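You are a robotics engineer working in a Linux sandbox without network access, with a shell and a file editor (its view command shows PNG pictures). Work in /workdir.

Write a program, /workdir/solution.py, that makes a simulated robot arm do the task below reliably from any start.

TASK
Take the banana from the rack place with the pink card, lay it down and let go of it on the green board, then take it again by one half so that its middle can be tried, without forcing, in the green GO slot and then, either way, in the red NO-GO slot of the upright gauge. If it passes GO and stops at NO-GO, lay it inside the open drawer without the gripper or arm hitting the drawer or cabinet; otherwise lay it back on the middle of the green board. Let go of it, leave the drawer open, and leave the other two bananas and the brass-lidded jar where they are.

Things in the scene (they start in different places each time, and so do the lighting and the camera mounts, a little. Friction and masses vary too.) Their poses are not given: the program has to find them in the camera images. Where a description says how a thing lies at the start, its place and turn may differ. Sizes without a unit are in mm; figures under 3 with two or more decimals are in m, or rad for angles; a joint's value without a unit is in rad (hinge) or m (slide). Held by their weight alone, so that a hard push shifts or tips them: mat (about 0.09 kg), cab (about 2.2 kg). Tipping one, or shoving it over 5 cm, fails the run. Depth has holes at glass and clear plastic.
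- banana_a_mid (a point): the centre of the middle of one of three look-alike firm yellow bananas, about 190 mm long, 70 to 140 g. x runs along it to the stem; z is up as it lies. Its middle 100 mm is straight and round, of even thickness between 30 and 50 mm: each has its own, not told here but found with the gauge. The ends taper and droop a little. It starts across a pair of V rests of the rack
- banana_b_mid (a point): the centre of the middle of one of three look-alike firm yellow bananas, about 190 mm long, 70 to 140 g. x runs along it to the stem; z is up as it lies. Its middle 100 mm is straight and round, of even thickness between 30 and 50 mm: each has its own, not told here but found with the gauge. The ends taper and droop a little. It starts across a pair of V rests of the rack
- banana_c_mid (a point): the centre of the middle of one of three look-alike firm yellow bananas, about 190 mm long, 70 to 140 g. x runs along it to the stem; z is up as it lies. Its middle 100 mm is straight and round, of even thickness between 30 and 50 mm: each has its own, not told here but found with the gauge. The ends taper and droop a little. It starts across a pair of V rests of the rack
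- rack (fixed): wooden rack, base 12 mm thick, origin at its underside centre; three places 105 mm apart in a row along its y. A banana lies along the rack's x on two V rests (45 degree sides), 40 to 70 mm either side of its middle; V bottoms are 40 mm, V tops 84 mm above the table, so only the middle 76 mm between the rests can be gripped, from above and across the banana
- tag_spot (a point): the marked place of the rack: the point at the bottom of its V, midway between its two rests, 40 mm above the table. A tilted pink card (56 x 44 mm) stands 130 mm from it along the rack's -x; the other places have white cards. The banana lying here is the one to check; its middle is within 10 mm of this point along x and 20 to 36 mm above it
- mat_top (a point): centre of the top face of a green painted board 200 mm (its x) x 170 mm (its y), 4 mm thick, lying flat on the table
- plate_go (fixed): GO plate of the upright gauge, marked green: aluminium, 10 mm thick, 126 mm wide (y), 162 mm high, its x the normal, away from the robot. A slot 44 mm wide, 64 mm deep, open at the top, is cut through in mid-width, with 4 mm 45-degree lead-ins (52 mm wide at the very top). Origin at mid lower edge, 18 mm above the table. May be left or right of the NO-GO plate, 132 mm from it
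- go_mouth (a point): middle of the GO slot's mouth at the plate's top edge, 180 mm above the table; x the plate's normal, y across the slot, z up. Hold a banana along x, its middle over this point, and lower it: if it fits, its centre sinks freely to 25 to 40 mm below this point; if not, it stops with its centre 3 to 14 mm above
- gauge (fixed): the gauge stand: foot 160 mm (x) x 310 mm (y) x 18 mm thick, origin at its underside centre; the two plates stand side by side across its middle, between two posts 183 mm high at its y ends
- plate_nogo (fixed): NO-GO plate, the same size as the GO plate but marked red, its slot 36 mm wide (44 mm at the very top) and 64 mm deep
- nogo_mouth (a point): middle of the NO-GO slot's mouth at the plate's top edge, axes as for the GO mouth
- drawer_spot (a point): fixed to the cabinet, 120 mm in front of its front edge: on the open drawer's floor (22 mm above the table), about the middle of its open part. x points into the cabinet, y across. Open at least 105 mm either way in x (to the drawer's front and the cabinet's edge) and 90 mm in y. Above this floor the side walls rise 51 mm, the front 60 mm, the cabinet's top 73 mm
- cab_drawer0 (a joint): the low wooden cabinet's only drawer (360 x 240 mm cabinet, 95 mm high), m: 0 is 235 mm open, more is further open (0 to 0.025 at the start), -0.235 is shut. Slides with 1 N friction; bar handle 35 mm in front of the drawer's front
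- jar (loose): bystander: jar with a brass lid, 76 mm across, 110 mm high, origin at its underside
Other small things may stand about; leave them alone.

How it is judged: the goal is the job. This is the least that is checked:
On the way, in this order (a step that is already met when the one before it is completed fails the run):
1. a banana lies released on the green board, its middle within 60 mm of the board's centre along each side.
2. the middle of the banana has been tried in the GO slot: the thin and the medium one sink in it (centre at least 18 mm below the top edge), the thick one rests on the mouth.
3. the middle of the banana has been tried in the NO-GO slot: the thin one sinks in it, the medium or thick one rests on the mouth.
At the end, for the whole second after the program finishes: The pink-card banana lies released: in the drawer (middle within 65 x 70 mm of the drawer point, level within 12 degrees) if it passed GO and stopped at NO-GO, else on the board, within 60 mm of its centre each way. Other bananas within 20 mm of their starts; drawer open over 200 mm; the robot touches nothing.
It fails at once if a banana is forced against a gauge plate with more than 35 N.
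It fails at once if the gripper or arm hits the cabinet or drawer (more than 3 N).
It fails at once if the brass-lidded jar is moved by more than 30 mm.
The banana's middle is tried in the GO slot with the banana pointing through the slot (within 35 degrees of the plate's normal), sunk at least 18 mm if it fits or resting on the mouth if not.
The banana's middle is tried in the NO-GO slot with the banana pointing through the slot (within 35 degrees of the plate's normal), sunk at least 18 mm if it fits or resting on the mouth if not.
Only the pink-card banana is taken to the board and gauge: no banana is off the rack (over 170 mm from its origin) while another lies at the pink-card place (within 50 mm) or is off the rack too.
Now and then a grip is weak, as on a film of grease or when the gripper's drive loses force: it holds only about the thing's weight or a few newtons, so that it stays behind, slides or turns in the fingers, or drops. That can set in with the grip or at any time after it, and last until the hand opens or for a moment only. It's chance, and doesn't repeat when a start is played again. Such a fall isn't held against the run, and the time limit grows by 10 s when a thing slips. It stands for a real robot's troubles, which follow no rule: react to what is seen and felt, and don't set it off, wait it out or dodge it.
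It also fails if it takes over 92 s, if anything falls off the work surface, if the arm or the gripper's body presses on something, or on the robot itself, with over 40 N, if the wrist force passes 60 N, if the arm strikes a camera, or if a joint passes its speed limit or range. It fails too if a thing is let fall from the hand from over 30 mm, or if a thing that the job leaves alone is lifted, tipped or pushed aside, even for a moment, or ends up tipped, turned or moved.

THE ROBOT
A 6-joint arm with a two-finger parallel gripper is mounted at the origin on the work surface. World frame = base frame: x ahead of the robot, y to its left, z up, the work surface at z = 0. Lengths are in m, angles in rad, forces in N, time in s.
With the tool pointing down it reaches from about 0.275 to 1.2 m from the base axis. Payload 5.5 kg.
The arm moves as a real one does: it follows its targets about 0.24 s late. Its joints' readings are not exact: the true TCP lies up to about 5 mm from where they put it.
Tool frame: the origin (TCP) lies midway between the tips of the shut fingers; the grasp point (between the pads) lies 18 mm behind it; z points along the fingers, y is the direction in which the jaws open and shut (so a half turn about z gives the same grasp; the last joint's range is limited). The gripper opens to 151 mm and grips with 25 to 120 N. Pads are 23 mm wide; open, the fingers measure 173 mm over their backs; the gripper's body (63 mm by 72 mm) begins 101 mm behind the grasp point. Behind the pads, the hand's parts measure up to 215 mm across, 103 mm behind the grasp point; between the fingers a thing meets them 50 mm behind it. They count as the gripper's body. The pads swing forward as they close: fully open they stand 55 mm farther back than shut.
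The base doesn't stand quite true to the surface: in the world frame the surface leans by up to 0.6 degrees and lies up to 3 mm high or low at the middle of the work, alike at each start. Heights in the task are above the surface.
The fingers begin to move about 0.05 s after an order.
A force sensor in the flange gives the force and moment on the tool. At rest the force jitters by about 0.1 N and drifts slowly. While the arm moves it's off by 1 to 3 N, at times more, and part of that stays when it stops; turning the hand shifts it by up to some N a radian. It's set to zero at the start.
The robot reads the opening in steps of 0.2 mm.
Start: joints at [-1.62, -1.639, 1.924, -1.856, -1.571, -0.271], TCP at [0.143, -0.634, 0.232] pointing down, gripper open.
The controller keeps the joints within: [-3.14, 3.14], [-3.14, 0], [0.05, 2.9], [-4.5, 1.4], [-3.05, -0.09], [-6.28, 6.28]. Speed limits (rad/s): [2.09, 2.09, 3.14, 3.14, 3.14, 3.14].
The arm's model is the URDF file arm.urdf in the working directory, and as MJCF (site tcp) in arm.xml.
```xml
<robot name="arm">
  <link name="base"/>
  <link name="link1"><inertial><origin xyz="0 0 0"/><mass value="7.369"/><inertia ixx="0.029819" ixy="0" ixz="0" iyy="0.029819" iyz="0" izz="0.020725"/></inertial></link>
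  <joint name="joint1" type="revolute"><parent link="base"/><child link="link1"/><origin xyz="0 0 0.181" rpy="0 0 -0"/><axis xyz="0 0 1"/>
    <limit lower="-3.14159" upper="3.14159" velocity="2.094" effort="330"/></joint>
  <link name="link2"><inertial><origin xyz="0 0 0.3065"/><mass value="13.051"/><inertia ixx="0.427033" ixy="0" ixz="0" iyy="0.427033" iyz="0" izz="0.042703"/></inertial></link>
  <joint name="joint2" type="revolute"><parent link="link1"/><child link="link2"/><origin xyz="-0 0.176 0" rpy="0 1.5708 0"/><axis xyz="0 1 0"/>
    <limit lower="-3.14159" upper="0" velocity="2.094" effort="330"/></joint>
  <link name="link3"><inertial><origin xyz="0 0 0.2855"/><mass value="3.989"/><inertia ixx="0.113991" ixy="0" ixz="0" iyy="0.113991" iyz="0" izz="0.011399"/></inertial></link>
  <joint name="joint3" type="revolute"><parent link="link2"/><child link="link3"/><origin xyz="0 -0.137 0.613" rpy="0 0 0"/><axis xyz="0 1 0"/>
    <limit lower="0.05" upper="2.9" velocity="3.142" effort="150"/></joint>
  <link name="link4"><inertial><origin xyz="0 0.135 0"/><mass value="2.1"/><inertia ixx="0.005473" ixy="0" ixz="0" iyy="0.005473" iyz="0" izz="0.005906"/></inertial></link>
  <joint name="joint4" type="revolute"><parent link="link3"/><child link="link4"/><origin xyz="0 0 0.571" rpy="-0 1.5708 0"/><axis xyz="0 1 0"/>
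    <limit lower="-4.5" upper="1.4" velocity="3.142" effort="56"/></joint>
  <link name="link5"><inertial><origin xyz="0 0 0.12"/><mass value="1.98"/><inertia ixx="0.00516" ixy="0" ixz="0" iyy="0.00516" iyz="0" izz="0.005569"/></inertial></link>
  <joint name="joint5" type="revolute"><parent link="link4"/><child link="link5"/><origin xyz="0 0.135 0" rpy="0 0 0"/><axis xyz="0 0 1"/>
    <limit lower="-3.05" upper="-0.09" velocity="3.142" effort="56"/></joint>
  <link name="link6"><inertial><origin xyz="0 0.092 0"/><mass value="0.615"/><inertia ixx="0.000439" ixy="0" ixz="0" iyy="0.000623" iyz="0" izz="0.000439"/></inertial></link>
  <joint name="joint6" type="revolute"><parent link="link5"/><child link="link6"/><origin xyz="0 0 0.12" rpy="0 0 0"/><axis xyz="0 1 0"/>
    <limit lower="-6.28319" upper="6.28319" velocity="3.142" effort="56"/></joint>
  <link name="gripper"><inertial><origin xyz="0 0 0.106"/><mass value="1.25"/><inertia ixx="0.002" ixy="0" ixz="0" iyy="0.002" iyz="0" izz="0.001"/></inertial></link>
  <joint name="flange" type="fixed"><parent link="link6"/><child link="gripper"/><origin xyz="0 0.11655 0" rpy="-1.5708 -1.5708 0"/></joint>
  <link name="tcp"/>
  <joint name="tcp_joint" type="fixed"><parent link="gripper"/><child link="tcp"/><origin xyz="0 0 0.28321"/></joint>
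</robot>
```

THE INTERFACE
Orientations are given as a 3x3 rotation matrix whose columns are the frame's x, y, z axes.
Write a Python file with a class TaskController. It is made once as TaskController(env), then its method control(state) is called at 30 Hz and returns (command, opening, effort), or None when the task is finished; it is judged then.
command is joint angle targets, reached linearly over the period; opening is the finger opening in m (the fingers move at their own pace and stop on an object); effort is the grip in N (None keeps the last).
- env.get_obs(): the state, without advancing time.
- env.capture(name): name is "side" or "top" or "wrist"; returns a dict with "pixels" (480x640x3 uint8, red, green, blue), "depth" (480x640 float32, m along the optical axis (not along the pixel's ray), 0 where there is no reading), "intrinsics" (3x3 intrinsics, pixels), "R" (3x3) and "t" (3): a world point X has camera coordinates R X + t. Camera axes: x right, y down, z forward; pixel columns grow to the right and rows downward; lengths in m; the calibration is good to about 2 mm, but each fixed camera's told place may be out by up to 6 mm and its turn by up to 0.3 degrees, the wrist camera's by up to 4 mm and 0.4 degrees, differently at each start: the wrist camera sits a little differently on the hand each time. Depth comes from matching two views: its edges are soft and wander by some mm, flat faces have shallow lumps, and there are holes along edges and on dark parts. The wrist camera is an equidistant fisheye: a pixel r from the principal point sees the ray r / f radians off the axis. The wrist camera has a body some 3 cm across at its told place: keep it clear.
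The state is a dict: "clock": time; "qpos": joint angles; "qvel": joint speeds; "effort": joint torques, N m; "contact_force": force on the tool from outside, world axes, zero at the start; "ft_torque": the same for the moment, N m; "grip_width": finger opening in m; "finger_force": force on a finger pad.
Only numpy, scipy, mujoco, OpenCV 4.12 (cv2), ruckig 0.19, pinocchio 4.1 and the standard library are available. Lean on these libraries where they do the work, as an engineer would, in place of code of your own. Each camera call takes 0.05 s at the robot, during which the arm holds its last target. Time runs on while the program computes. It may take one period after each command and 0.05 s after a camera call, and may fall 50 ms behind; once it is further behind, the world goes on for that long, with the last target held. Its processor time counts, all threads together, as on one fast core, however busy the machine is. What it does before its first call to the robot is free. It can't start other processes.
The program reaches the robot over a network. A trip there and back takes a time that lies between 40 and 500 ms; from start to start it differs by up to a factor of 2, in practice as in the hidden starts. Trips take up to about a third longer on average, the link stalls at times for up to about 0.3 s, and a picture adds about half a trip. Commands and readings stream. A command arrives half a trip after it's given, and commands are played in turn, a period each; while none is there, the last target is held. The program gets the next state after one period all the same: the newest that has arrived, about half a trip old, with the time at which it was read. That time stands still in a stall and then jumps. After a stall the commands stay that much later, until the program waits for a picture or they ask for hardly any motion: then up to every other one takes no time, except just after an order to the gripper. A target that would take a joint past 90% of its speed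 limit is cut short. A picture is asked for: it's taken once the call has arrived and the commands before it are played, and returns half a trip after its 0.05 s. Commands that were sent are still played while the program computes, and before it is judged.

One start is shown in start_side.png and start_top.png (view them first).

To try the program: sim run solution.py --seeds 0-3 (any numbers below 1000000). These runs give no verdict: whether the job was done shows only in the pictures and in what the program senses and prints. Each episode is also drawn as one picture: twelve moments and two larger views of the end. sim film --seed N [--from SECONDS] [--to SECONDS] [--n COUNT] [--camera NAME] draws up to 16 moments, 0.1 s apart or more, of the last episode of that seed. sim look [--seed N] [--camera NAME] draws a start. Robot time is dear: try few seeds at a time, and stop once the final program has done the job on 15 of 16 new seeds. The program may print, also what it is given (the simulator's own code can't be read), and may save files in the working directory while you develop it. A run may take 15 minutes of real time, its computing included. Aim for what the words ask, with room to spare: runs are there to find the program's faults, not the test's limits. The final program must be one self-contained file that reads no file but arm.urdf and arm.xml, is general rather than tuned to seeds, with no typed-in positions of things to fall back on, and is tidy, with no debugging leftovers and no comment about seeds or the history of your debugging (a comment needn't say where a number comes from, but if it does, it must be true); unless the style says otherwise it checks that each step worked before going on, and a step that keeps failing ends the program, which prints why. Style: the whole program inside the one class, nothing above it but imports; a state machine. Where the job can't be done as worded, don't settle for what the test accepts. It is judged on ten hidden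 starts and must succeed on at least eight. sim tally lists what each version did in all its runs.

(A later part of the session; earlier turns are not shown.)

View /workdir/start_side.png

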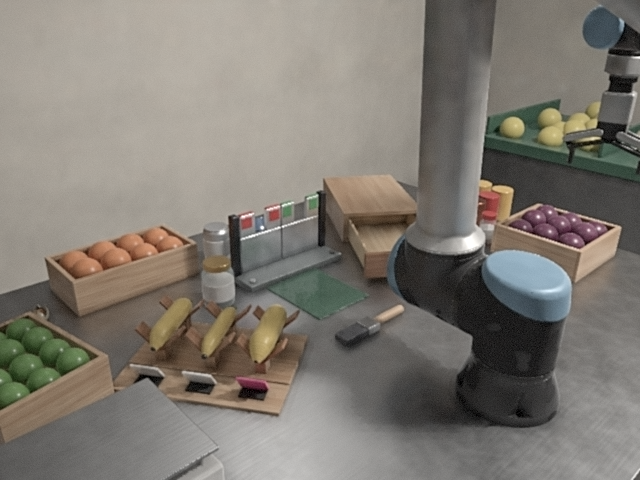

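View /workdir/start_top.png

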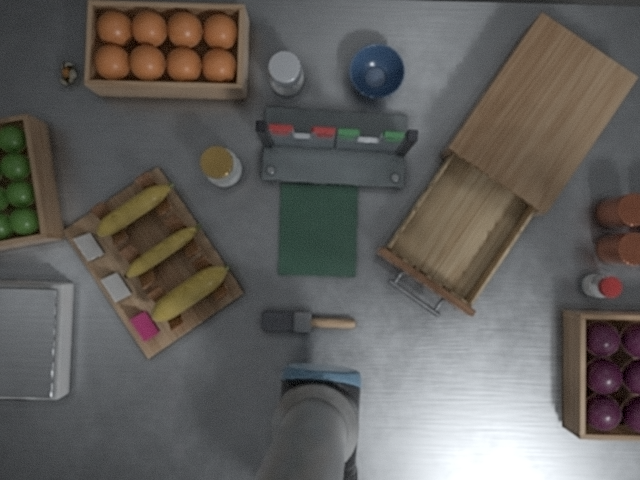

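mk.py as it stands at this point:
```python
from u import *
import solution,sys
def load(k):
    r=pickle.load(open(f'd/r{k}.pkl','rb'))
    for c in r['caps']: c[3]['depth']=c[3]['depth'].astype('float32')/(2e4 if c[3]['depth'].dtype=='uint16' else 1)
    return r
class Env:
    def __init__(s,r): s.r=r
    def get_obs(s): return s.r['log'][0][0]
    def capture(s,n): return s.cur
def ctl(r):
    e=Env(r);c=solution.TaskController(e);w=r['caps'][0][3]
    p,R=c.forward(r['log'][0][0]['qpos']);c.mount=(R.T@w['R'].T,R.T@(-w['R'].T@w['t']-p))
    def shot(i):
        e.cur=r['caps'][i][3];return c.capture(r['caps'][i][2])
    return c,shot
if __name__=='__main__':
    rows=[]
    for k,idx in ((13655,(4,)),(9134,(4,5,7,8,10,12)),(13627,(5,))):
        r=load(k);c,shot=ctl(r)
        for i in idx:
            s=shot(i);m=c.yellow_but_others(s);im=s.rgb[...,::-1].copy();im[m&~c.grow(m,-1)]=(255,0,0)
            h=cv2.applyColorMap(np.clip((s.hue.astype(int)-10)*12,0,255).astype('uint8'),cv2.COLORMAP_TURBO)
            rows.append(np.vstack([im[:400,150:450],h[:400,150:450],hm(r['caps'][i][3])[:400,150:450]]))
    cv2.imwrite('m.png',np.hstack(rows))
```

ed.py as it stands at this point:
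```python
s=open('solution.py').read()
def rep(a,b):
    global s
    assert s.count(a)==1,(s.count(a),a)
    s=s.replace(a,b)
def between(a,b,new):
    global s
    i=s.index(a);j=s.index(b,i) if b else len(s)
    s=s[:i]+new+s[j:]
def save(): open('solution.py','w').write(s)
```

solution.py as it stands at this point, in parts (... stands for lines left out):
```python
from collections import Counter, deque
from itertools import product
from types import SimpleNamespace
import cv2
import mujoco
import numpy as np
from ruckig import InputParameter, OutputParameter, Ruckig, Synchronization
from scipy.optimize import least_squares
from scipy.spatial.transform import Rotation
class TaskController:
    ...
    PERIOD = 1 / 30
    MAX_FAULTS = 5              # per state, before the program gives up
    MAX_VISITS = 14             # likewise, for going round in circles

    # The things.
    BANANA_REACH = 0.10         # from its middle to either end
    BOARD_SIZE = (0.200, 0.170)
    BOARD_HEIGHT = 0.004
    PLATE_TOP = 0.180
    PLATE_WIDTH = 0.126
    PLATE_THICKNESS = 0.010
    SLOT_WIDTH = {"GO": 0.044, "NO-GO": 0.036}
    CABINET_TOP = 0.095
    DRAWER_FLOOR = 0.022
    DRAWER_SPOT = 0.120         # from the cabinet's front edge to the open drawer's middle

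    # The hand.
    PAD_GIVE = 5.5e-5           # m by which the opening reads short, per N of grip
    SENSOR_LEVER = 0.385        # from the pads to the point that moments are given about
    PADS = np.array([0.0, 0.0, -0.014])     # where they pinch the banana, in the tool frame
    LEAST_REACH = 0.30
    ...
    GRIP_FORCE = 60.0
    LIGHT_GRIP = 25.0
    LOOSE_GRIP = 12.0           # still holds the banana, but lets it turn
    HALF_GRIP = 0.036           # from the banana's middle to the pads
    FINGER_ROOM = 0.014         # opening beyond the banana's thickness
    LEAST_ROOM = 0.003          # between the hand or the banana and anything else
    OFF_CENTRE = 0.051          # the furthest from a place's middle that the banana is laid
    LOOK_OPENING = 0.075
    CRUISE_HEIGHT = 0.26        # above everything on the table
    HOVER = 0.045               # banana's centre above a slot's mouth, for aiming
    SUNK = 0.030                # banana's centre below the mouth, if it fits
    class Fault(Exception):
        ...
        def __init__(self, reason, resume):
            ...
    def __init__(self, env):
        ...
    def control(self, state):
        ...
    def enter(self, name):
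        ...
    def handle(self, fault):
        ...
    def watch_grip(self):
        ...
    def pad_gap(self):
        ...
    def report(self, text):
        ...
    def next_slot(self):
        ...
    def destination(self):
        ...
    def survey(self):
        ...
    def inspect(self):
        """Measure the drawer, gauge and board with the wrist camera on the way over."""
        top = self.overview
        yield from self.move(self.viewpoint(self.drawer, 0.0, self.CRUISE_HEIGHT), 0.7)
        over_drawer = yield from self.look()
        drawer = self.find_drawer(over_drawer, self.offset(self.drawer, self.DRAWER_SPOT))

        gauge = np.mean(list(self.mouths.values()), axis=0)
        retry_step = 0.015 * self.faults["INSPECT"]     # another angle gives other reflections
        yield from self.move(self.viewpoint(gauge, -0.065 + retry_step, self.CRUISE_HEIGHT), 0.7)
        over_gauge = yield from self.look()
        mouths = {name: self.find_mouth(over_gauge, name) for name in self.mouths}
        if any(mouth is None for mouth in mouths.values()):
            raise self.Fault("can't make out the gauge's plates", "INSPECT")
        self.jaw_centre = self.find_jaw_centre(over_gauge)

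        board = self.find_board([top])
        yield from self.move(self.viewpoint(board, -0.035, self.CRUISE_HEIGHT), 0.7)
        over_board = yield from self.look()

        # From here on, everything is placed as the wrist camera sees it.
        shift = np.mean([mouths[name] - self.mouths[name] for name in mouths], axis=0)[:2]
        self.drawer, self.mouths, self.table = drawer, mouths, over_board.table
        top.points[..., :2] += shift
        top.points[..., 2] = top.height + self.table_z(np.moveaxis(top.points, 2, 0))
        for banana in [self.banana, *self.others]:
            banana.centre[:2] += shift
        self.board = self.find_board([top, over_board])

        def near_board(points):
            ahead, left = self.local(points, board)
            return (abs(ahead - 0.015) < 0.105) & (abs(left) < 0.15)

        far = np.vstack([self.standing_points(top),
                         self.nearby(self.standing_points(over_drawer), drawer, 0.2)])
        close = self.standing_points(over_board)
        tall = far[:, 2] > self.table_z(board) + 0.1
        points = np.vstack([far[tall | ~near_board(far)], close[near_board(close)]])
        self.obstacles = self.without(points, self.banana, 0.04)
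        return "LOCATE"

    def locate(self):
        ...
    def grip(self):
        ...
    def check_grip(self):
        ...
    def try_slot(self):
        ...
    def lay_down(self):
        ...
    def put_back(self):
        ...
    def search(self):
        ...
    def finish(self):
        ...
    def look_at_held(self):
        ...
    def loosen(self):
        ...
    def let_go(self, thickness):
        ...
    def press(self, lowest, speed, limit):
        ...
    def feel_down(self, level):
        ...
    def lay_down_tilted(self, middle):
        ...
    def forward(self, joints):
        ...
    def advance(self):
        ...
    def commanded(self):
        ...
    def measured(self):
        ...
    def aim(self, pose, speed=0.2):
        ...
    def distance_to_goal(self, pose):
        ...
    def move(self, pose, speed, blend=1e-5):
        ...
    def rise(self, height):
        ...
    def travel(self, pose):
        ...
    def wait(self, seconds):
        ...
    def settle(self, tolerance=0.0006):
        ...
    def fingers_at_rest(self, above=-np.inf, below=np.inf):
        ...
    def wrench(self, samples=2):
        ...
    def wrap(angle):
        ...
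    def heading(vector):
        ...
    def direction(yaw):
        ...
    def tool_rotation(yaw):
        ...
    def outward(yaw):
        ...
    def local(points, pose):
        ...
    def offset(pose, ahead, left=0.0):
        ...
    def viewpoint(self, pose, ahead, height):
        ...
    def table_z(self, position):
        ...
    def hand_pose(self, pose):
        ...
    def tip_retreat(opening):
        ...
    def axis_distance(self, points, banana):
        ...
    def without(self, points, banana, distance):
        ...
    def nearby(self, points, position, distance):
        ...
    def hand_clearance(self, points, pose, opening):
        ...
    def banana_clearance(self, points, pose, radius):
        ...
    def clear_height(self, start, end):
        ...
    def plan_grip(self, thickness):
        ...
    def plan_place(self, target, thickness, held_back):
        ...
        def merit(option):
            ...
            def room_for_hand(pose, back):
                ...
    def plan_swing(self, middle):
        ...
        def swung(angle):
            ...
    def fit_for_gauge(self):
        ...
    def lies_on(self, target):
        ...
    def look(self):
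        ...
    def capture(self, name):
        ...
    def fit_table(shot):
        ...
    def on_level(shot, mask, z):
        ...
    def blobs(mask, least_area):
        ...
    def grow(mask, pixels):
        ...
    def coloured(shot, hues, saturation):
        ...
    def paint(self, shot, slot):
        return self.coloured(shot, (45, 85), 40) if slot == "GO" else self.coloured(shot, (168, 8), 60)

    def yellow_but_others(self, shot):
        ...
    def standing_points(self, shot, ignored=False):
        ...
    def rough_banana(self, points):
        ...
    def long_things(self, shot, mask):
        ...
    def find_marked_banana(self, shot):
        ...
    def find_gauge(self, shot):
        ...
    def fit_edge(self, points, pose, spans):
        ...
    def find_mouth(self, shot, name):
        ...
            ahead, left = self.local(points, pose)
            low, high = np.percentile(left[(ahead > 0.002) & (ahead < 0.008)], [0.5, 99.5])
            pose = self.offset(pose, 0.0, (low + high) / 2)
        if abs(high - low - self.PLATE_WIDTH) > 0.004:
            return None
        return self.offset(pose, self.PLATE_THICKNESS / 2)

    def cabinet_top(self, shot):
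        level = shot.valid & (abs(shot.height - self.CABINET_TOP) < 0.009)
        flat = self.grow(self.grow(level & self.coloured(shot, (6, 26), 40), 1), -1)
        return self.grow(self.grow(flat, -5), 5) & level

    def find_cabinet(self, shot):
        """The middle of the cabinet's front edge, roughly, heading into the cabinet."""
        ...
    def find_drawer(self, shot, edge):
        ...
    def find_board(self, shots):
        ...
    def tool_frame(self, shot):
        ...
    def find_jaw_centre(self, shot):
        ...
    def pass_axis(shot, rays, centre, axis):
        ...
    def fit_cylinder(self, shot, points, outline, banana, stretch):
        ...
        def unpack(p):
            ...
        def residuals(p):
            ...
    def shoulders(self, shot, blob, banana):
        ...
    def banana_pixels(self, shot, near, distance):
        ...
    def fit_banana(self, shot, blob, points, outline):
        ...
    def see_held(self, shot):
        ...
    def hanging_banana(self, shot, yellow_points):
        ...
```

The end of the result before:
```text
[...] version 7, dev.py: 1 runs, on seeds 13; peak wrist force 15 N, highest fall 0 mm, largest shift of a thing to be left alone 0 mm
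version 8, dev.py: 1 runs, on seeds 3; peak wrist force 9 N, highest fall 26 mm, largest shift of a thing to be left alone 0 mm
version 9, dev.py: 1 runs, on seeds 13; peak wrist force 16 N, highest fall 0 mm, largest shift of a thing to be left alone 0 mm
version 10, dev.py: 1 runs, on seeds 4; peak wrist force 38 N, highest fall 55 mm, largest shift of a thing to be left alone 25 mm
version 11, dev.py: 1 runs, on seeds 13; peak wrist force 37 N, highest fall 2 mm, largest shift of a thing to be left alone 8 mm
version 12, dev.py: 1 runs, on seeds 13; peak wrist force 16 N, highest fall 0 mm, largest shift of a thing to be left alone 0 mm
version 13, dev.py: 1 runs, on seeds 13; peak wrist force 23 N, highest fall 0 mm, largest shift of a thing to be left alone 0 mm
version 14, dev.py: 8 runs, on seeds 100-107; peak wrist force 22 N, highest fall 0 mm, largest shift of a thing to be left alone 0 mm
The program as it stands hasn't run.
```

```bash
cd /workdir && cp solution.py sol_v14.py && cat > g7.py <<'E'
from mk import *
for k in (3741,19267,8606,16217,4595,24500,28725,10297):
    r=load(k);c,shot=ctl(r);t=shot(1);c.table=t.table;c.mouths=c.find_gauge(t)
    for i in ([3] if k!=28725 else [3,5,7,9,11]):
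        s=shot(i);m={n:c.find_mouth(s,n) for n in c.mouths}
        g,n=m.values()
        print(k,i,*[None if v is None else (v*1000).round(1) for v in m.values()], '' if g is None or n is None else (np.round(np.array(c.local(n,g))*1000,1)))
r=load(28725);c,shot=ctl(r);t=shot(1);c.table=t.table;c.mouths=c.find_gauge(t);s=shot(3)
m=c.coloured(s,(165,10),15)&(s.height>.15)&s.valid
ys,xs=np.nonzero(m);
for x in range(xs.min(),xs.max(),6):
    y=ys[xs==x]
    if len(y)>4: yy=int(np.median(y));print(x,yy,len(y),s.rgb[yy,x],s.hue[yy,x],s.saturation[yy,x])
E
python g7.py
```

```text
3741 3 [ 668.8   14.   179.7 -129. ] [ 685.6  145.   179.7 -126.2] [ -0.1 132.1]
19267 3 [620.6 -42.  181.5 -16.8] [622.7  89.3 181.9 -19.8] [ -0.  131.3]
8606 3 [ 639.4 -148.8  174.4 -111. ] [ 654.3  -17.4  174.5 -114.1] [  0.3 132.2]
16217 3 [ 692.9  -90.6  177.5 -106.3] [ 706.6   40.8  177.7 -106.3] [ -0.3 132.2]
4595 3 [659.6 -46.3 180.1 -46.1] [666.4  84.7 180.2 -50.1] [  0.7 131.2]
24500 3 [ 646.7 -155.7  179.2  -42.6] [652.6 -23.7 180.2 -46.8] [  0.3 132.2]
28725 3 [ 698.8 -113.7  179.7   94.2] None 
28725 5 [ 698.9 -113.4  179.7   95.9] None 
28725 7 [ 699.  -113.6  179.8   96.5] None 
28725 9 [ 699.  -113.5  179.9  100.1] None 
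28725 11 [ 699.1 -113.9  179.9  101.2] None 
10297 3 [ 670.  -144.6  175.2 -121.8] [ 686.2  -12.8  176.2 -125.1] [ -0.  132.7]
94 474 5 [64 60 58] 10 24
100 464 20 [57 51 49] 8 36
106 301 34 [86 76 71] 10 44
112 294 61 [87 79 76] 8 32
118 296 70 [82 74 72] 6 31
124 303 84 [84 76 72] 10 36
130 314 103 [81 71 67] 9 44
136 334 127 [83 72 67] 9 49
142 333 96 [83 74 69] 11 43
148 360 103 [77 69 65] 10 40
154 352 100 [76 69 66] 9 34
160 365 116 [72 67 65] 9 25
166 375 61 [75 70 68] 9 24
172 404 37 [69 65 64] 6 18
178 346 18 [112 107 105] 9 16
184 362 15 [31 29 28] 10 25
190 361 22 [44 41 39] 12 29
196 378 12 [43 40 39] 8 24
220 128 14 [150  80  79] 0 121
226 127 15 [146  79  78] 0 119
232 126 17 [146  78  77] 0 121
238 126 17 [144  74  73] 0 126
244 126 16 [144  74  73] 0 126
250 126 17 [145  74  73] 0 127
256 125 16 [146  76  75] 0 124
262 126 19 [143  72  71] 0 128
268 126 19 [142  72  71] 0 127
274 126 18 [138  76  75] 0 116
352 450 10 [49 47 46] 10 16
382 426 20 [80 76 74] 10 19
388 416 23 [83 79 77] 10 18
394 405 28 [88 83 80] 11 23
400 406 15 [56 53 52] 8 18
406 407 26 [55 52 51] 8 19
412 383 19 [54 50 48] 10 28
418 374 26 [64 60 58] 10 24
424 364 14 [67 64 63] 8 15
430 317 19 [83 79 77] 10 18
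436 299 5 [86 82 80] 10 18
442 289 6 [87 83 81] 10 18
490 140 6 [47 44 44] 0 16
```

```bash
cd /workdir && cat > g8.py <<'E'
from mk import *
r=load(28725);c,shot=ctl(r);t=shot(1);c.table=t.table;c.mouths=c.find_gauge(t);s=shot(3)
print(c.mouths)
cv2.imwrite('m.png',cv2.resize(s.rgb[80:220,60:560,::-1],None,fx=3,fy=3))
for x in range(110,290,5):
    print(x,[tuple(s.rgb[y,x].tolist()) for y in (132,138,144)])
E
python g8.py
```

View /workdir/m.png

```text
{'GO': array([ 0.7004, -0.1217,  0.1779,  0.0782]), 'NO-GO': array([0.6897, 0.0154, 0.1779, 0.0782])}
110 [(109, 90, 90), (72, 51, 52), (65, 54, 56)]
115 [(182, 147, 146), (192, 148, 147), (135, 106, 107)]
120 [(191, 147, 146), (190, 142, 141), (92, 65, 65)]
125 [(185, 136, 135), (185, 136, 134), (66, 44, 44)]
130 [(178, 127, 126), (179, 129, 128), (255, 254, 254)]
135 [(174, 120, 119), (177, 126, 125), (255, 250, 251)]
140 [(173, 118, 117), (170, 118, 117), (255, 249, 250)]
145 [(168, 112, 111), (168, 116, 115), (253, 247, 248)]
150 [(166, 109, 108), (165, 113, 113), (250, 245, 246)]
155 [(165, 107, 106), (160, 107, 106), (251, 246, 247)]
160 [(132, 77, 77), (145, 95, 95), (155, 150, 150)]
165 [(86, 47, 48), (83, 51, 52), (144, 141, 141)]
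170 [(101, 98, 100), (120, 116, 116), (144, 141, 141)]
175 [(95, 95, 96), (151, 148, 148), (143, 140, 140)]
180 [(93, 92, 94), (139, 136, 136), (144, 141, 141)]
185 [(121, 120, 120), (136, 134, 134), (139, 137, 137)]
190 [(130, 129, 129), (132, 130, 131), (136, 134, 135)]
195 [(128, 126, 126), (134, 132, 132), (134, 132, 133)]
200 [(126, 124, 124), (128, 126, 126), (132, 130, 131)]
205 [(127, 125, 125), (128, 126, 127), (129, 127, 128)]
210 [(126, 123, 123), (123, 121, 122), (129, 127, 128)]
215 [(137, 85, 85), (134, 123, 123), (129, 128, 128)]
220 [(153, 83, 83), (136, 116, 116), (126, 124, 124)]
225 [(151, 85, 83), (132, 116, 116), (124, 123, 123)]
230 [(150, 82, 81), (131, 116, 116), (122, 120, 121)]
235 [(149, 81, 80), (127, 114, 114), (117, 115, 116)]
240 [(144, 75, 74), (124, 113, 113), (121, 120, 120)]
245 [(144, 76, 75), (122, 113, 113), (119, 117, 118)]
250 [(146, 78, 78), (120, 113, 114), (119, 118, 119)]
255 [(145, 78, 77), (120, 114, 115), (119, 118, 119)]
260 [(141, 74, 74), (115, 110, 110), (117, 116, 117)]
265 [(136, 71, 70), (116, 112, 113), (116, 115, 116)]
270 [(138, 73, 72), (115, 111, 112), (113, 113, 113)]
275 [(127, 77, 77), (113, 110, 111), (113, 113, 113)]
280 [(113, 110, 111), (112, 111, 112), (112, 111, 112)]
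285 [(106, 122, 108), (113, 113, 113), (114, 113, 114)]
```

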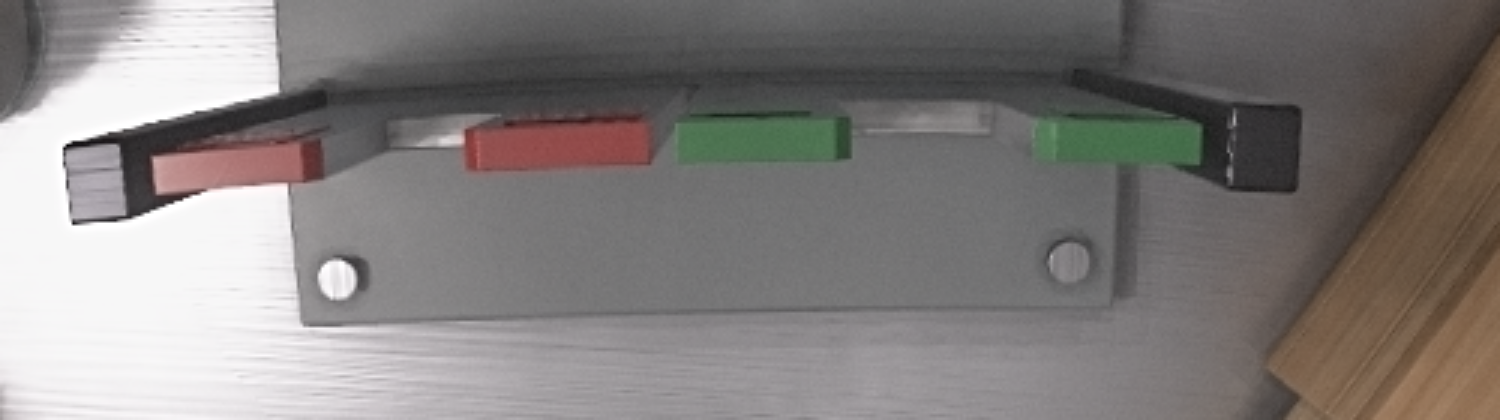

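```bash
cd /workdir && python - <<'E'
from ed import *
rep('''return self.coloured(shot, (45, 85), 40) if slot == "GO" else self.coloured(shot, (168, 8), 60)''','''return self.coloured(shot, (45, 85) if slot == "GO" else (168, 8), 40)''')
rep('''    PLATE_THICKNESS = 0.010
''','''    PLATE_THICKNESS = 0.010
    PLATE_SPACING = 0.132
''')
rep('''        mouths = {name: self.find_mouth(over_gauge, name) for name in self.mouths}
        if any(mouth is None for mouth in mouths.values()):
            raise self.Fault("can't make out the gauge's plates", "INSPECT")
''','''        mouths = self.find_mouths(over_gauge)
''')
rep('''    def cabinet_top(self, shot):
''','''    def find_mouths(self, shot):
        """Both mouths. If glare hides one plate, it is placed beside the other."""
        mouths = {name: self.find_mouth(shot, name) for name in self.mouths}
        seen = next((mouth for mouth in mouths.values() if mouth is not None), None)
        if seen is None:
            raise self.Fault("can't make out the gauge's plates", "INSPECT")
        for name, rough in self.mouths.items():
            if mouths[name] is None:
                side = np.sign(self.local(rough, seen)[1])
                mouths[name] = self.offset(seen, 0.0, side * self.PLATE_SPACING)
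        return mouths

    def cabinet_top(self, shot):
''')
save()
E
python g7.py | head -12; python tr.py 4595 3 0-0 2>&1 | head -3; cat tr.py; grep -n "104" -A45 o1.txt | sed -n 1,70p
```

```text
3741 3 [ 668.8   14.   179.7 -129. ] [ 685.6  145.   179.7 -126.3] [ -0.1 132.1]
19267 3 [620.6 -42.  181.5 -16.8] [622.7  89.3 181.9 -18.9] [ -0.1 131.3]
8606 3 [ 639.4 -148.8  174.4 -111. ] [ 654.3  -17.4  174.5 -114.1] [  0.3 132.2]
16217 3 [ 692.9  -90.6  177.5 -106.3] [ 706.6   40.8  177.7 -106.3] [ -0.3 132.2]
4595 3 [659.6 -46.3 180.1 -46.1] [666.4  84.7 180.2 -50.1] [  0.7 131.2]
24500 3 [ 646.7 -155.7  179.2  -42.6] [652.6 -23.7 180.2 -46.8] [  0.3 132.2]
28725 3 [ 698.8 -113.7  179.7   94.2] [686.6  17.6 180.9  88.3] [  0.2 131.8]
28725 5 [ 698.9 -113.4  179.7   95.9] [686.8  17.6 181.1  89.2] [  0.6 131.5]
28725 7 [ 699.  -113.6  179.8   96.5] [686.7  17.2 181.   85.4] [  0.4 131.4]
28725 9 [ 699.  -113.5  179.9  100.1] [687.   16.9 181.2  83.9] [  1.  130.9]
28725 11 [ 699.1 -113.9  179.9  101.2] [687.3  15.8 181.1  77.2] [  1.4 130.1]
10297 3 [ 670.  -144.6  175.2 -121.8] [ 686.2  -12.8  176.1 -125.1] [ -0.  132.7]
0.00 INSPECT   cz 232.1 mz 232.0 dxy -0.1 -0.1 F   0.0   0.0   0.0 T  0.00  0.00 w 150.8 ff 0
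from u import *
import sys
r=pickle.load(open(f'd/r{sys.argv[1]}.pkl','rb'));step=int(sys.argv[2]);W=[tuple(map(float,a.split('-'))) for a in sys.argv[3:]]
for i,(st,n,c,m_,o) in enumerate(r['log']):
    if i%step==0 and any(a<=st['clock']<=b for a,b in W):
        print('%.2f %-9s cz %.1f mz %.1f dxy %.1f %.1f F %5.1f %5.1f %5.1f T %5.2f %5.2f w %.1f ff %.0f'%(st['clock'],n,c[2]*1e3,m_[2]*1e3,*((m_-c)[:2]*1e3),*st['contact_force'],*st['ft_torque'][:2],st['grip_width']*1e3,st['finger_force']))
42:       banana 0.140 [0.4232 0.0498 0.0279] [-0.994 -0.104  0.015] d 39.8 sh 70
43:       grip [0.387 0.047 0.014 0.104] room 27.3
44-       24.6 held [ 38.    1.5 -13.1] [ 1.    -0.015  0.01 ] w 36.3 jaw 0.6
45-       26.1 held [ 38.    1.2 -13.7] [ 1.    -0.002  0.013] w 36.3 jaw 0.6
46-       27.6 held [ 36.    1.1 -13.6] [1.    0.005 0.015] w 36.3 jaw 0.6
47-       mouth GO [ 0.6203 -0.0429  0.1817 -0.0272]
48-       36.0 held [ 36.    1.2 -13.8] [1.    0.001 0.013] w 36.3 jaw 0.6
49-    [ 37.2 s] GO: sinks, centre -29 mm from the top edge
50-       38.5 held [ 36.    1.1 -13.7] [1.    0.005 0.012] w 36.3 jaw 0.6
51-       mouth NO-GO [ 0.6242  0.089   0.1816 -0.0253]
52-       43.4 held [ 38.    1.2 -14.1] [1.    0.006 0.004] w 36.3 jaw 0.6
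53-    [ 44.3 s] NO-GO: rests on the mouth, centre +5 mm from the top edge
54-       place [ 0.414 -0.208  0.027 -1.014] target [ 0.414 -0.208  0.027 -0.548] cpu 0.06 room ban 21.1 hand 24.8
55-       46.1 held [ 38.    1.  -13.4] [ 1.    -0.004  0.015] w 36.3 jaw 0.6
56-       banana 0.140 [ 0.4134 -0.2074  0.0471] [-0.527  0.85   0.008] d 37.3 sh 70
57-    [ 52.0 s] done: the banana lies in the drawer
58-    SURVEY@0.0 INSPECT@0.0 LOCATE@5.2 GRIP@7.6 CHECK_GRIP@11.7 LAY_DOWN@12.2 LOCATE@19.7 GRIP@20.6 CHECK_GRIP@24.1 TRY_SLOT@24.6 TRY_SLOT@37.2 LAY_DOWN@44.3 LOCATE@51.1 FINISH@51.8 DONE@52.0 thick 0.039964822144687176
59-       force peaks [(18.9, 'LAY_DOWN', 10.8), (43.7, 'TRY_SLOT', 6.6), (50.3, 'LAY_DOWN', 9.8)]
60-    saved 19267
61-seed 102: ran (52.64 s, 0.28 s of it while the program computed)
62-  peaks (forces smoothed over 0.04 s; joint_speed as a share of its limit): {'wrist_N': 14.58, 'joint_speed': 0.57}
63-  printed:
64-       mouth GO [ 0.6394 -0.1488  0.1744 -0.111 ]
65-       mouth NO-GO [ 0.6543 -0.0174  0.1745 -0.1141]
66-       banana 0.138 [0.3922 0.273  0.0659] [-0.612  0.791  0.006] d 38.0 sh 0
67-       place [ 0.433 -0.062  0.001 -0.147] target [ 0.433 -0.062  0.001 -0.147] cpu 0.14 room ban 35.9 hand 53.2
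68-       grip [ 0.392  0.273  0.051 -0.913] room 22.0
69-       12.0 held [  1.   -0.1 -13.9] [ 1.    -0.011 -0.   ] w 37.0 jaw -0.0
70-       place [ 0.433 -0.062  0.001 -0.147] target [ 0.433 -0.062  0.001 -0.147] cpu 0.15 room ban 35.9 hand 54.0
71-       14.4 held [  3.    0.  -14.4] [1.    0.013 0.002] w 37.0 jaw -0.0
72-       banana 0.140 [ 0.4324 -0.0616  0.0215] [-0.987  0.161  0.011] d 38.7 sh 69
73-       grip [ 0.397 -0.056  0.007 -0.161] room 78.3
74-       23.6 held [ 37.    0.3 -13.7] [1.    0.003 0.012] w 37.0 jaw -0.0
75-       25.2 held [ 39.    0.  -13.9] [1.    0.006 0.012] w 37.0 jaw -0.0
76-       26.8 held [ 37.1   0.1 -14.2] [ 1.    -0.002  0.017] w 37.0 jaw -0.0
77-       mouth GO [ 0.6388 -0.1488  0.1746 -0.1188]
78-       35.0 held [ 37.1   0.  -14.1] [ 1.    -0.001  0.011] w 37.0 jaw -0.0
79-    [ 36.3 s] GO: sinks, centre -29 mm from the top edge
80-       37.5 held [ 37.1   0.1 -14.2] [ 1.    -0.     0.017] w 37.0 jaw -0.0
81-       mouth NO-GO [ 0.6556 -0.0183  0.1746 -0.1221]
82-       42.8 held [ 37.1   0.1 -14.8] [1.    0.    0.004] w 37.0 jaw -0.0
83-    [ 43.6 s] NO-GO: rests on the mouth, centre +5 mm from the top edge
84-       place [ 0.511 -0.35   0.017 -1.066] target [ 0.511 -0.35   0.017 -0.599] cpu 0.06 room ban 19.8 hand 26.0
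85-       45.5 held [ 39.   -0.3 -13.9] [1.    0.003 0.01 ] w 37.0 jaw -0.0
86-       banana 0.142 [ 0.5107 -0.3487  0.0385] [-0.486  0.874  0.011] d 37.9 sh 69
87-    [ 51.2 s] done: the banana lies in the drawer
88-    SURVEY@0.0 INSPECT@0.0 LOCATE@5.3 GRIP@7.6 CHECK_GRIP@11.3 LAY_DOWN@12.0 LOCATE@18.6 GRIP@19.5 CHECK_GRIP@23.0 TRY_SLOT@23.6 TRY_SLOT@36.3 LAY_DOWN@43.6 LOCATE@50.1 FINISH@51.0 DONE@51.2 thick 0.04015088089448214
--
121:seed 104: ran (62.9 s, 0.58 s of it while the program computed)
122-  peaks (forces smoothed over 0.04 s; joint_speed as a share of its limit): {'wrist_N': 22.07, 'joint_speed': 0.53}
123-  printed:
124-       mouth GO [ 0.6596 -0.0463  0.1801 -0.0461]
125-       mouth NO-GO [ 0.6664  0.0847  0.1802 -0.0501]
126-       banana 0.136 [0.4941 0.2935 0.0645] [-0.058  0.998 -0.011] d 31.0 sh 0
127-       place [ 0.452  0.001  0.007 -0.056] target [ 0.452  0.001  0.007 -0.056] cpu 0.15 room ban 30.2 hand 48.1
128-       grip [ 0.494  0.294  0.052 -1.513] room 23.6
129-    [ 11.9 s] CHECK_GRIP: no banana to be seen in the hand
130-       banana 0.136 [0.4941 0.2939 0.0647] [-0.061  0.998 -0.006] d 30.6 sh 68
131-       place [ 0.452  0.001  0.007 -0.056] target [ 0.452  0.001  0.007 -0.056] cpu 0.15 room ban 30.2 hand 49.2
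132-       grip [ 0.494  0.294  0.054 -1.51 ] room 23.7
133-       19.0 held [-0.3 -0.3 -9.2] [ 1.    -0.007 -0.005] w 27.6 jaw -0.4
134-       place [ 0.452  0.001  0.007 -0.056] target [ 0.452  0.001  0.007 -0.056] cpu 0.15 room ban 30.2 hand 49.2
135-       22.1 held [  1.8  -0.4 -10.3] [ 1.     0.003 -0.001] w 27.6 jaw -0.4
136-       banana 0.136 [0.4512 0.0018 0.0219] [-0.998  0.06   0.009] d 32.6 sh 68
137-       grip [ 0.415  0.004  0.011 -0.06 ] room 54.5
138-       30.2 held [37.8 -0.3 -9.9] [1.    0.014 0.009] w 27.8 jaw -0.4
139-       31.8 held [ 39.8  -0.3 -10.8] [1.    0.01  0.009] w 27.8 jaw -0.4
140-       33.3 held [ 37.9  -0.1 -10.9] [ 1.    -0.001  0.012] w 27.8 jaw -0.4
141-       mouth GO [ 0.6591 -0.0472  0.1803 -0.0563]
142-       41.6 held [ 37.9  -0.1 -11.2] [1.    0.004 0.009] w 27.8 jaw -0.4
```

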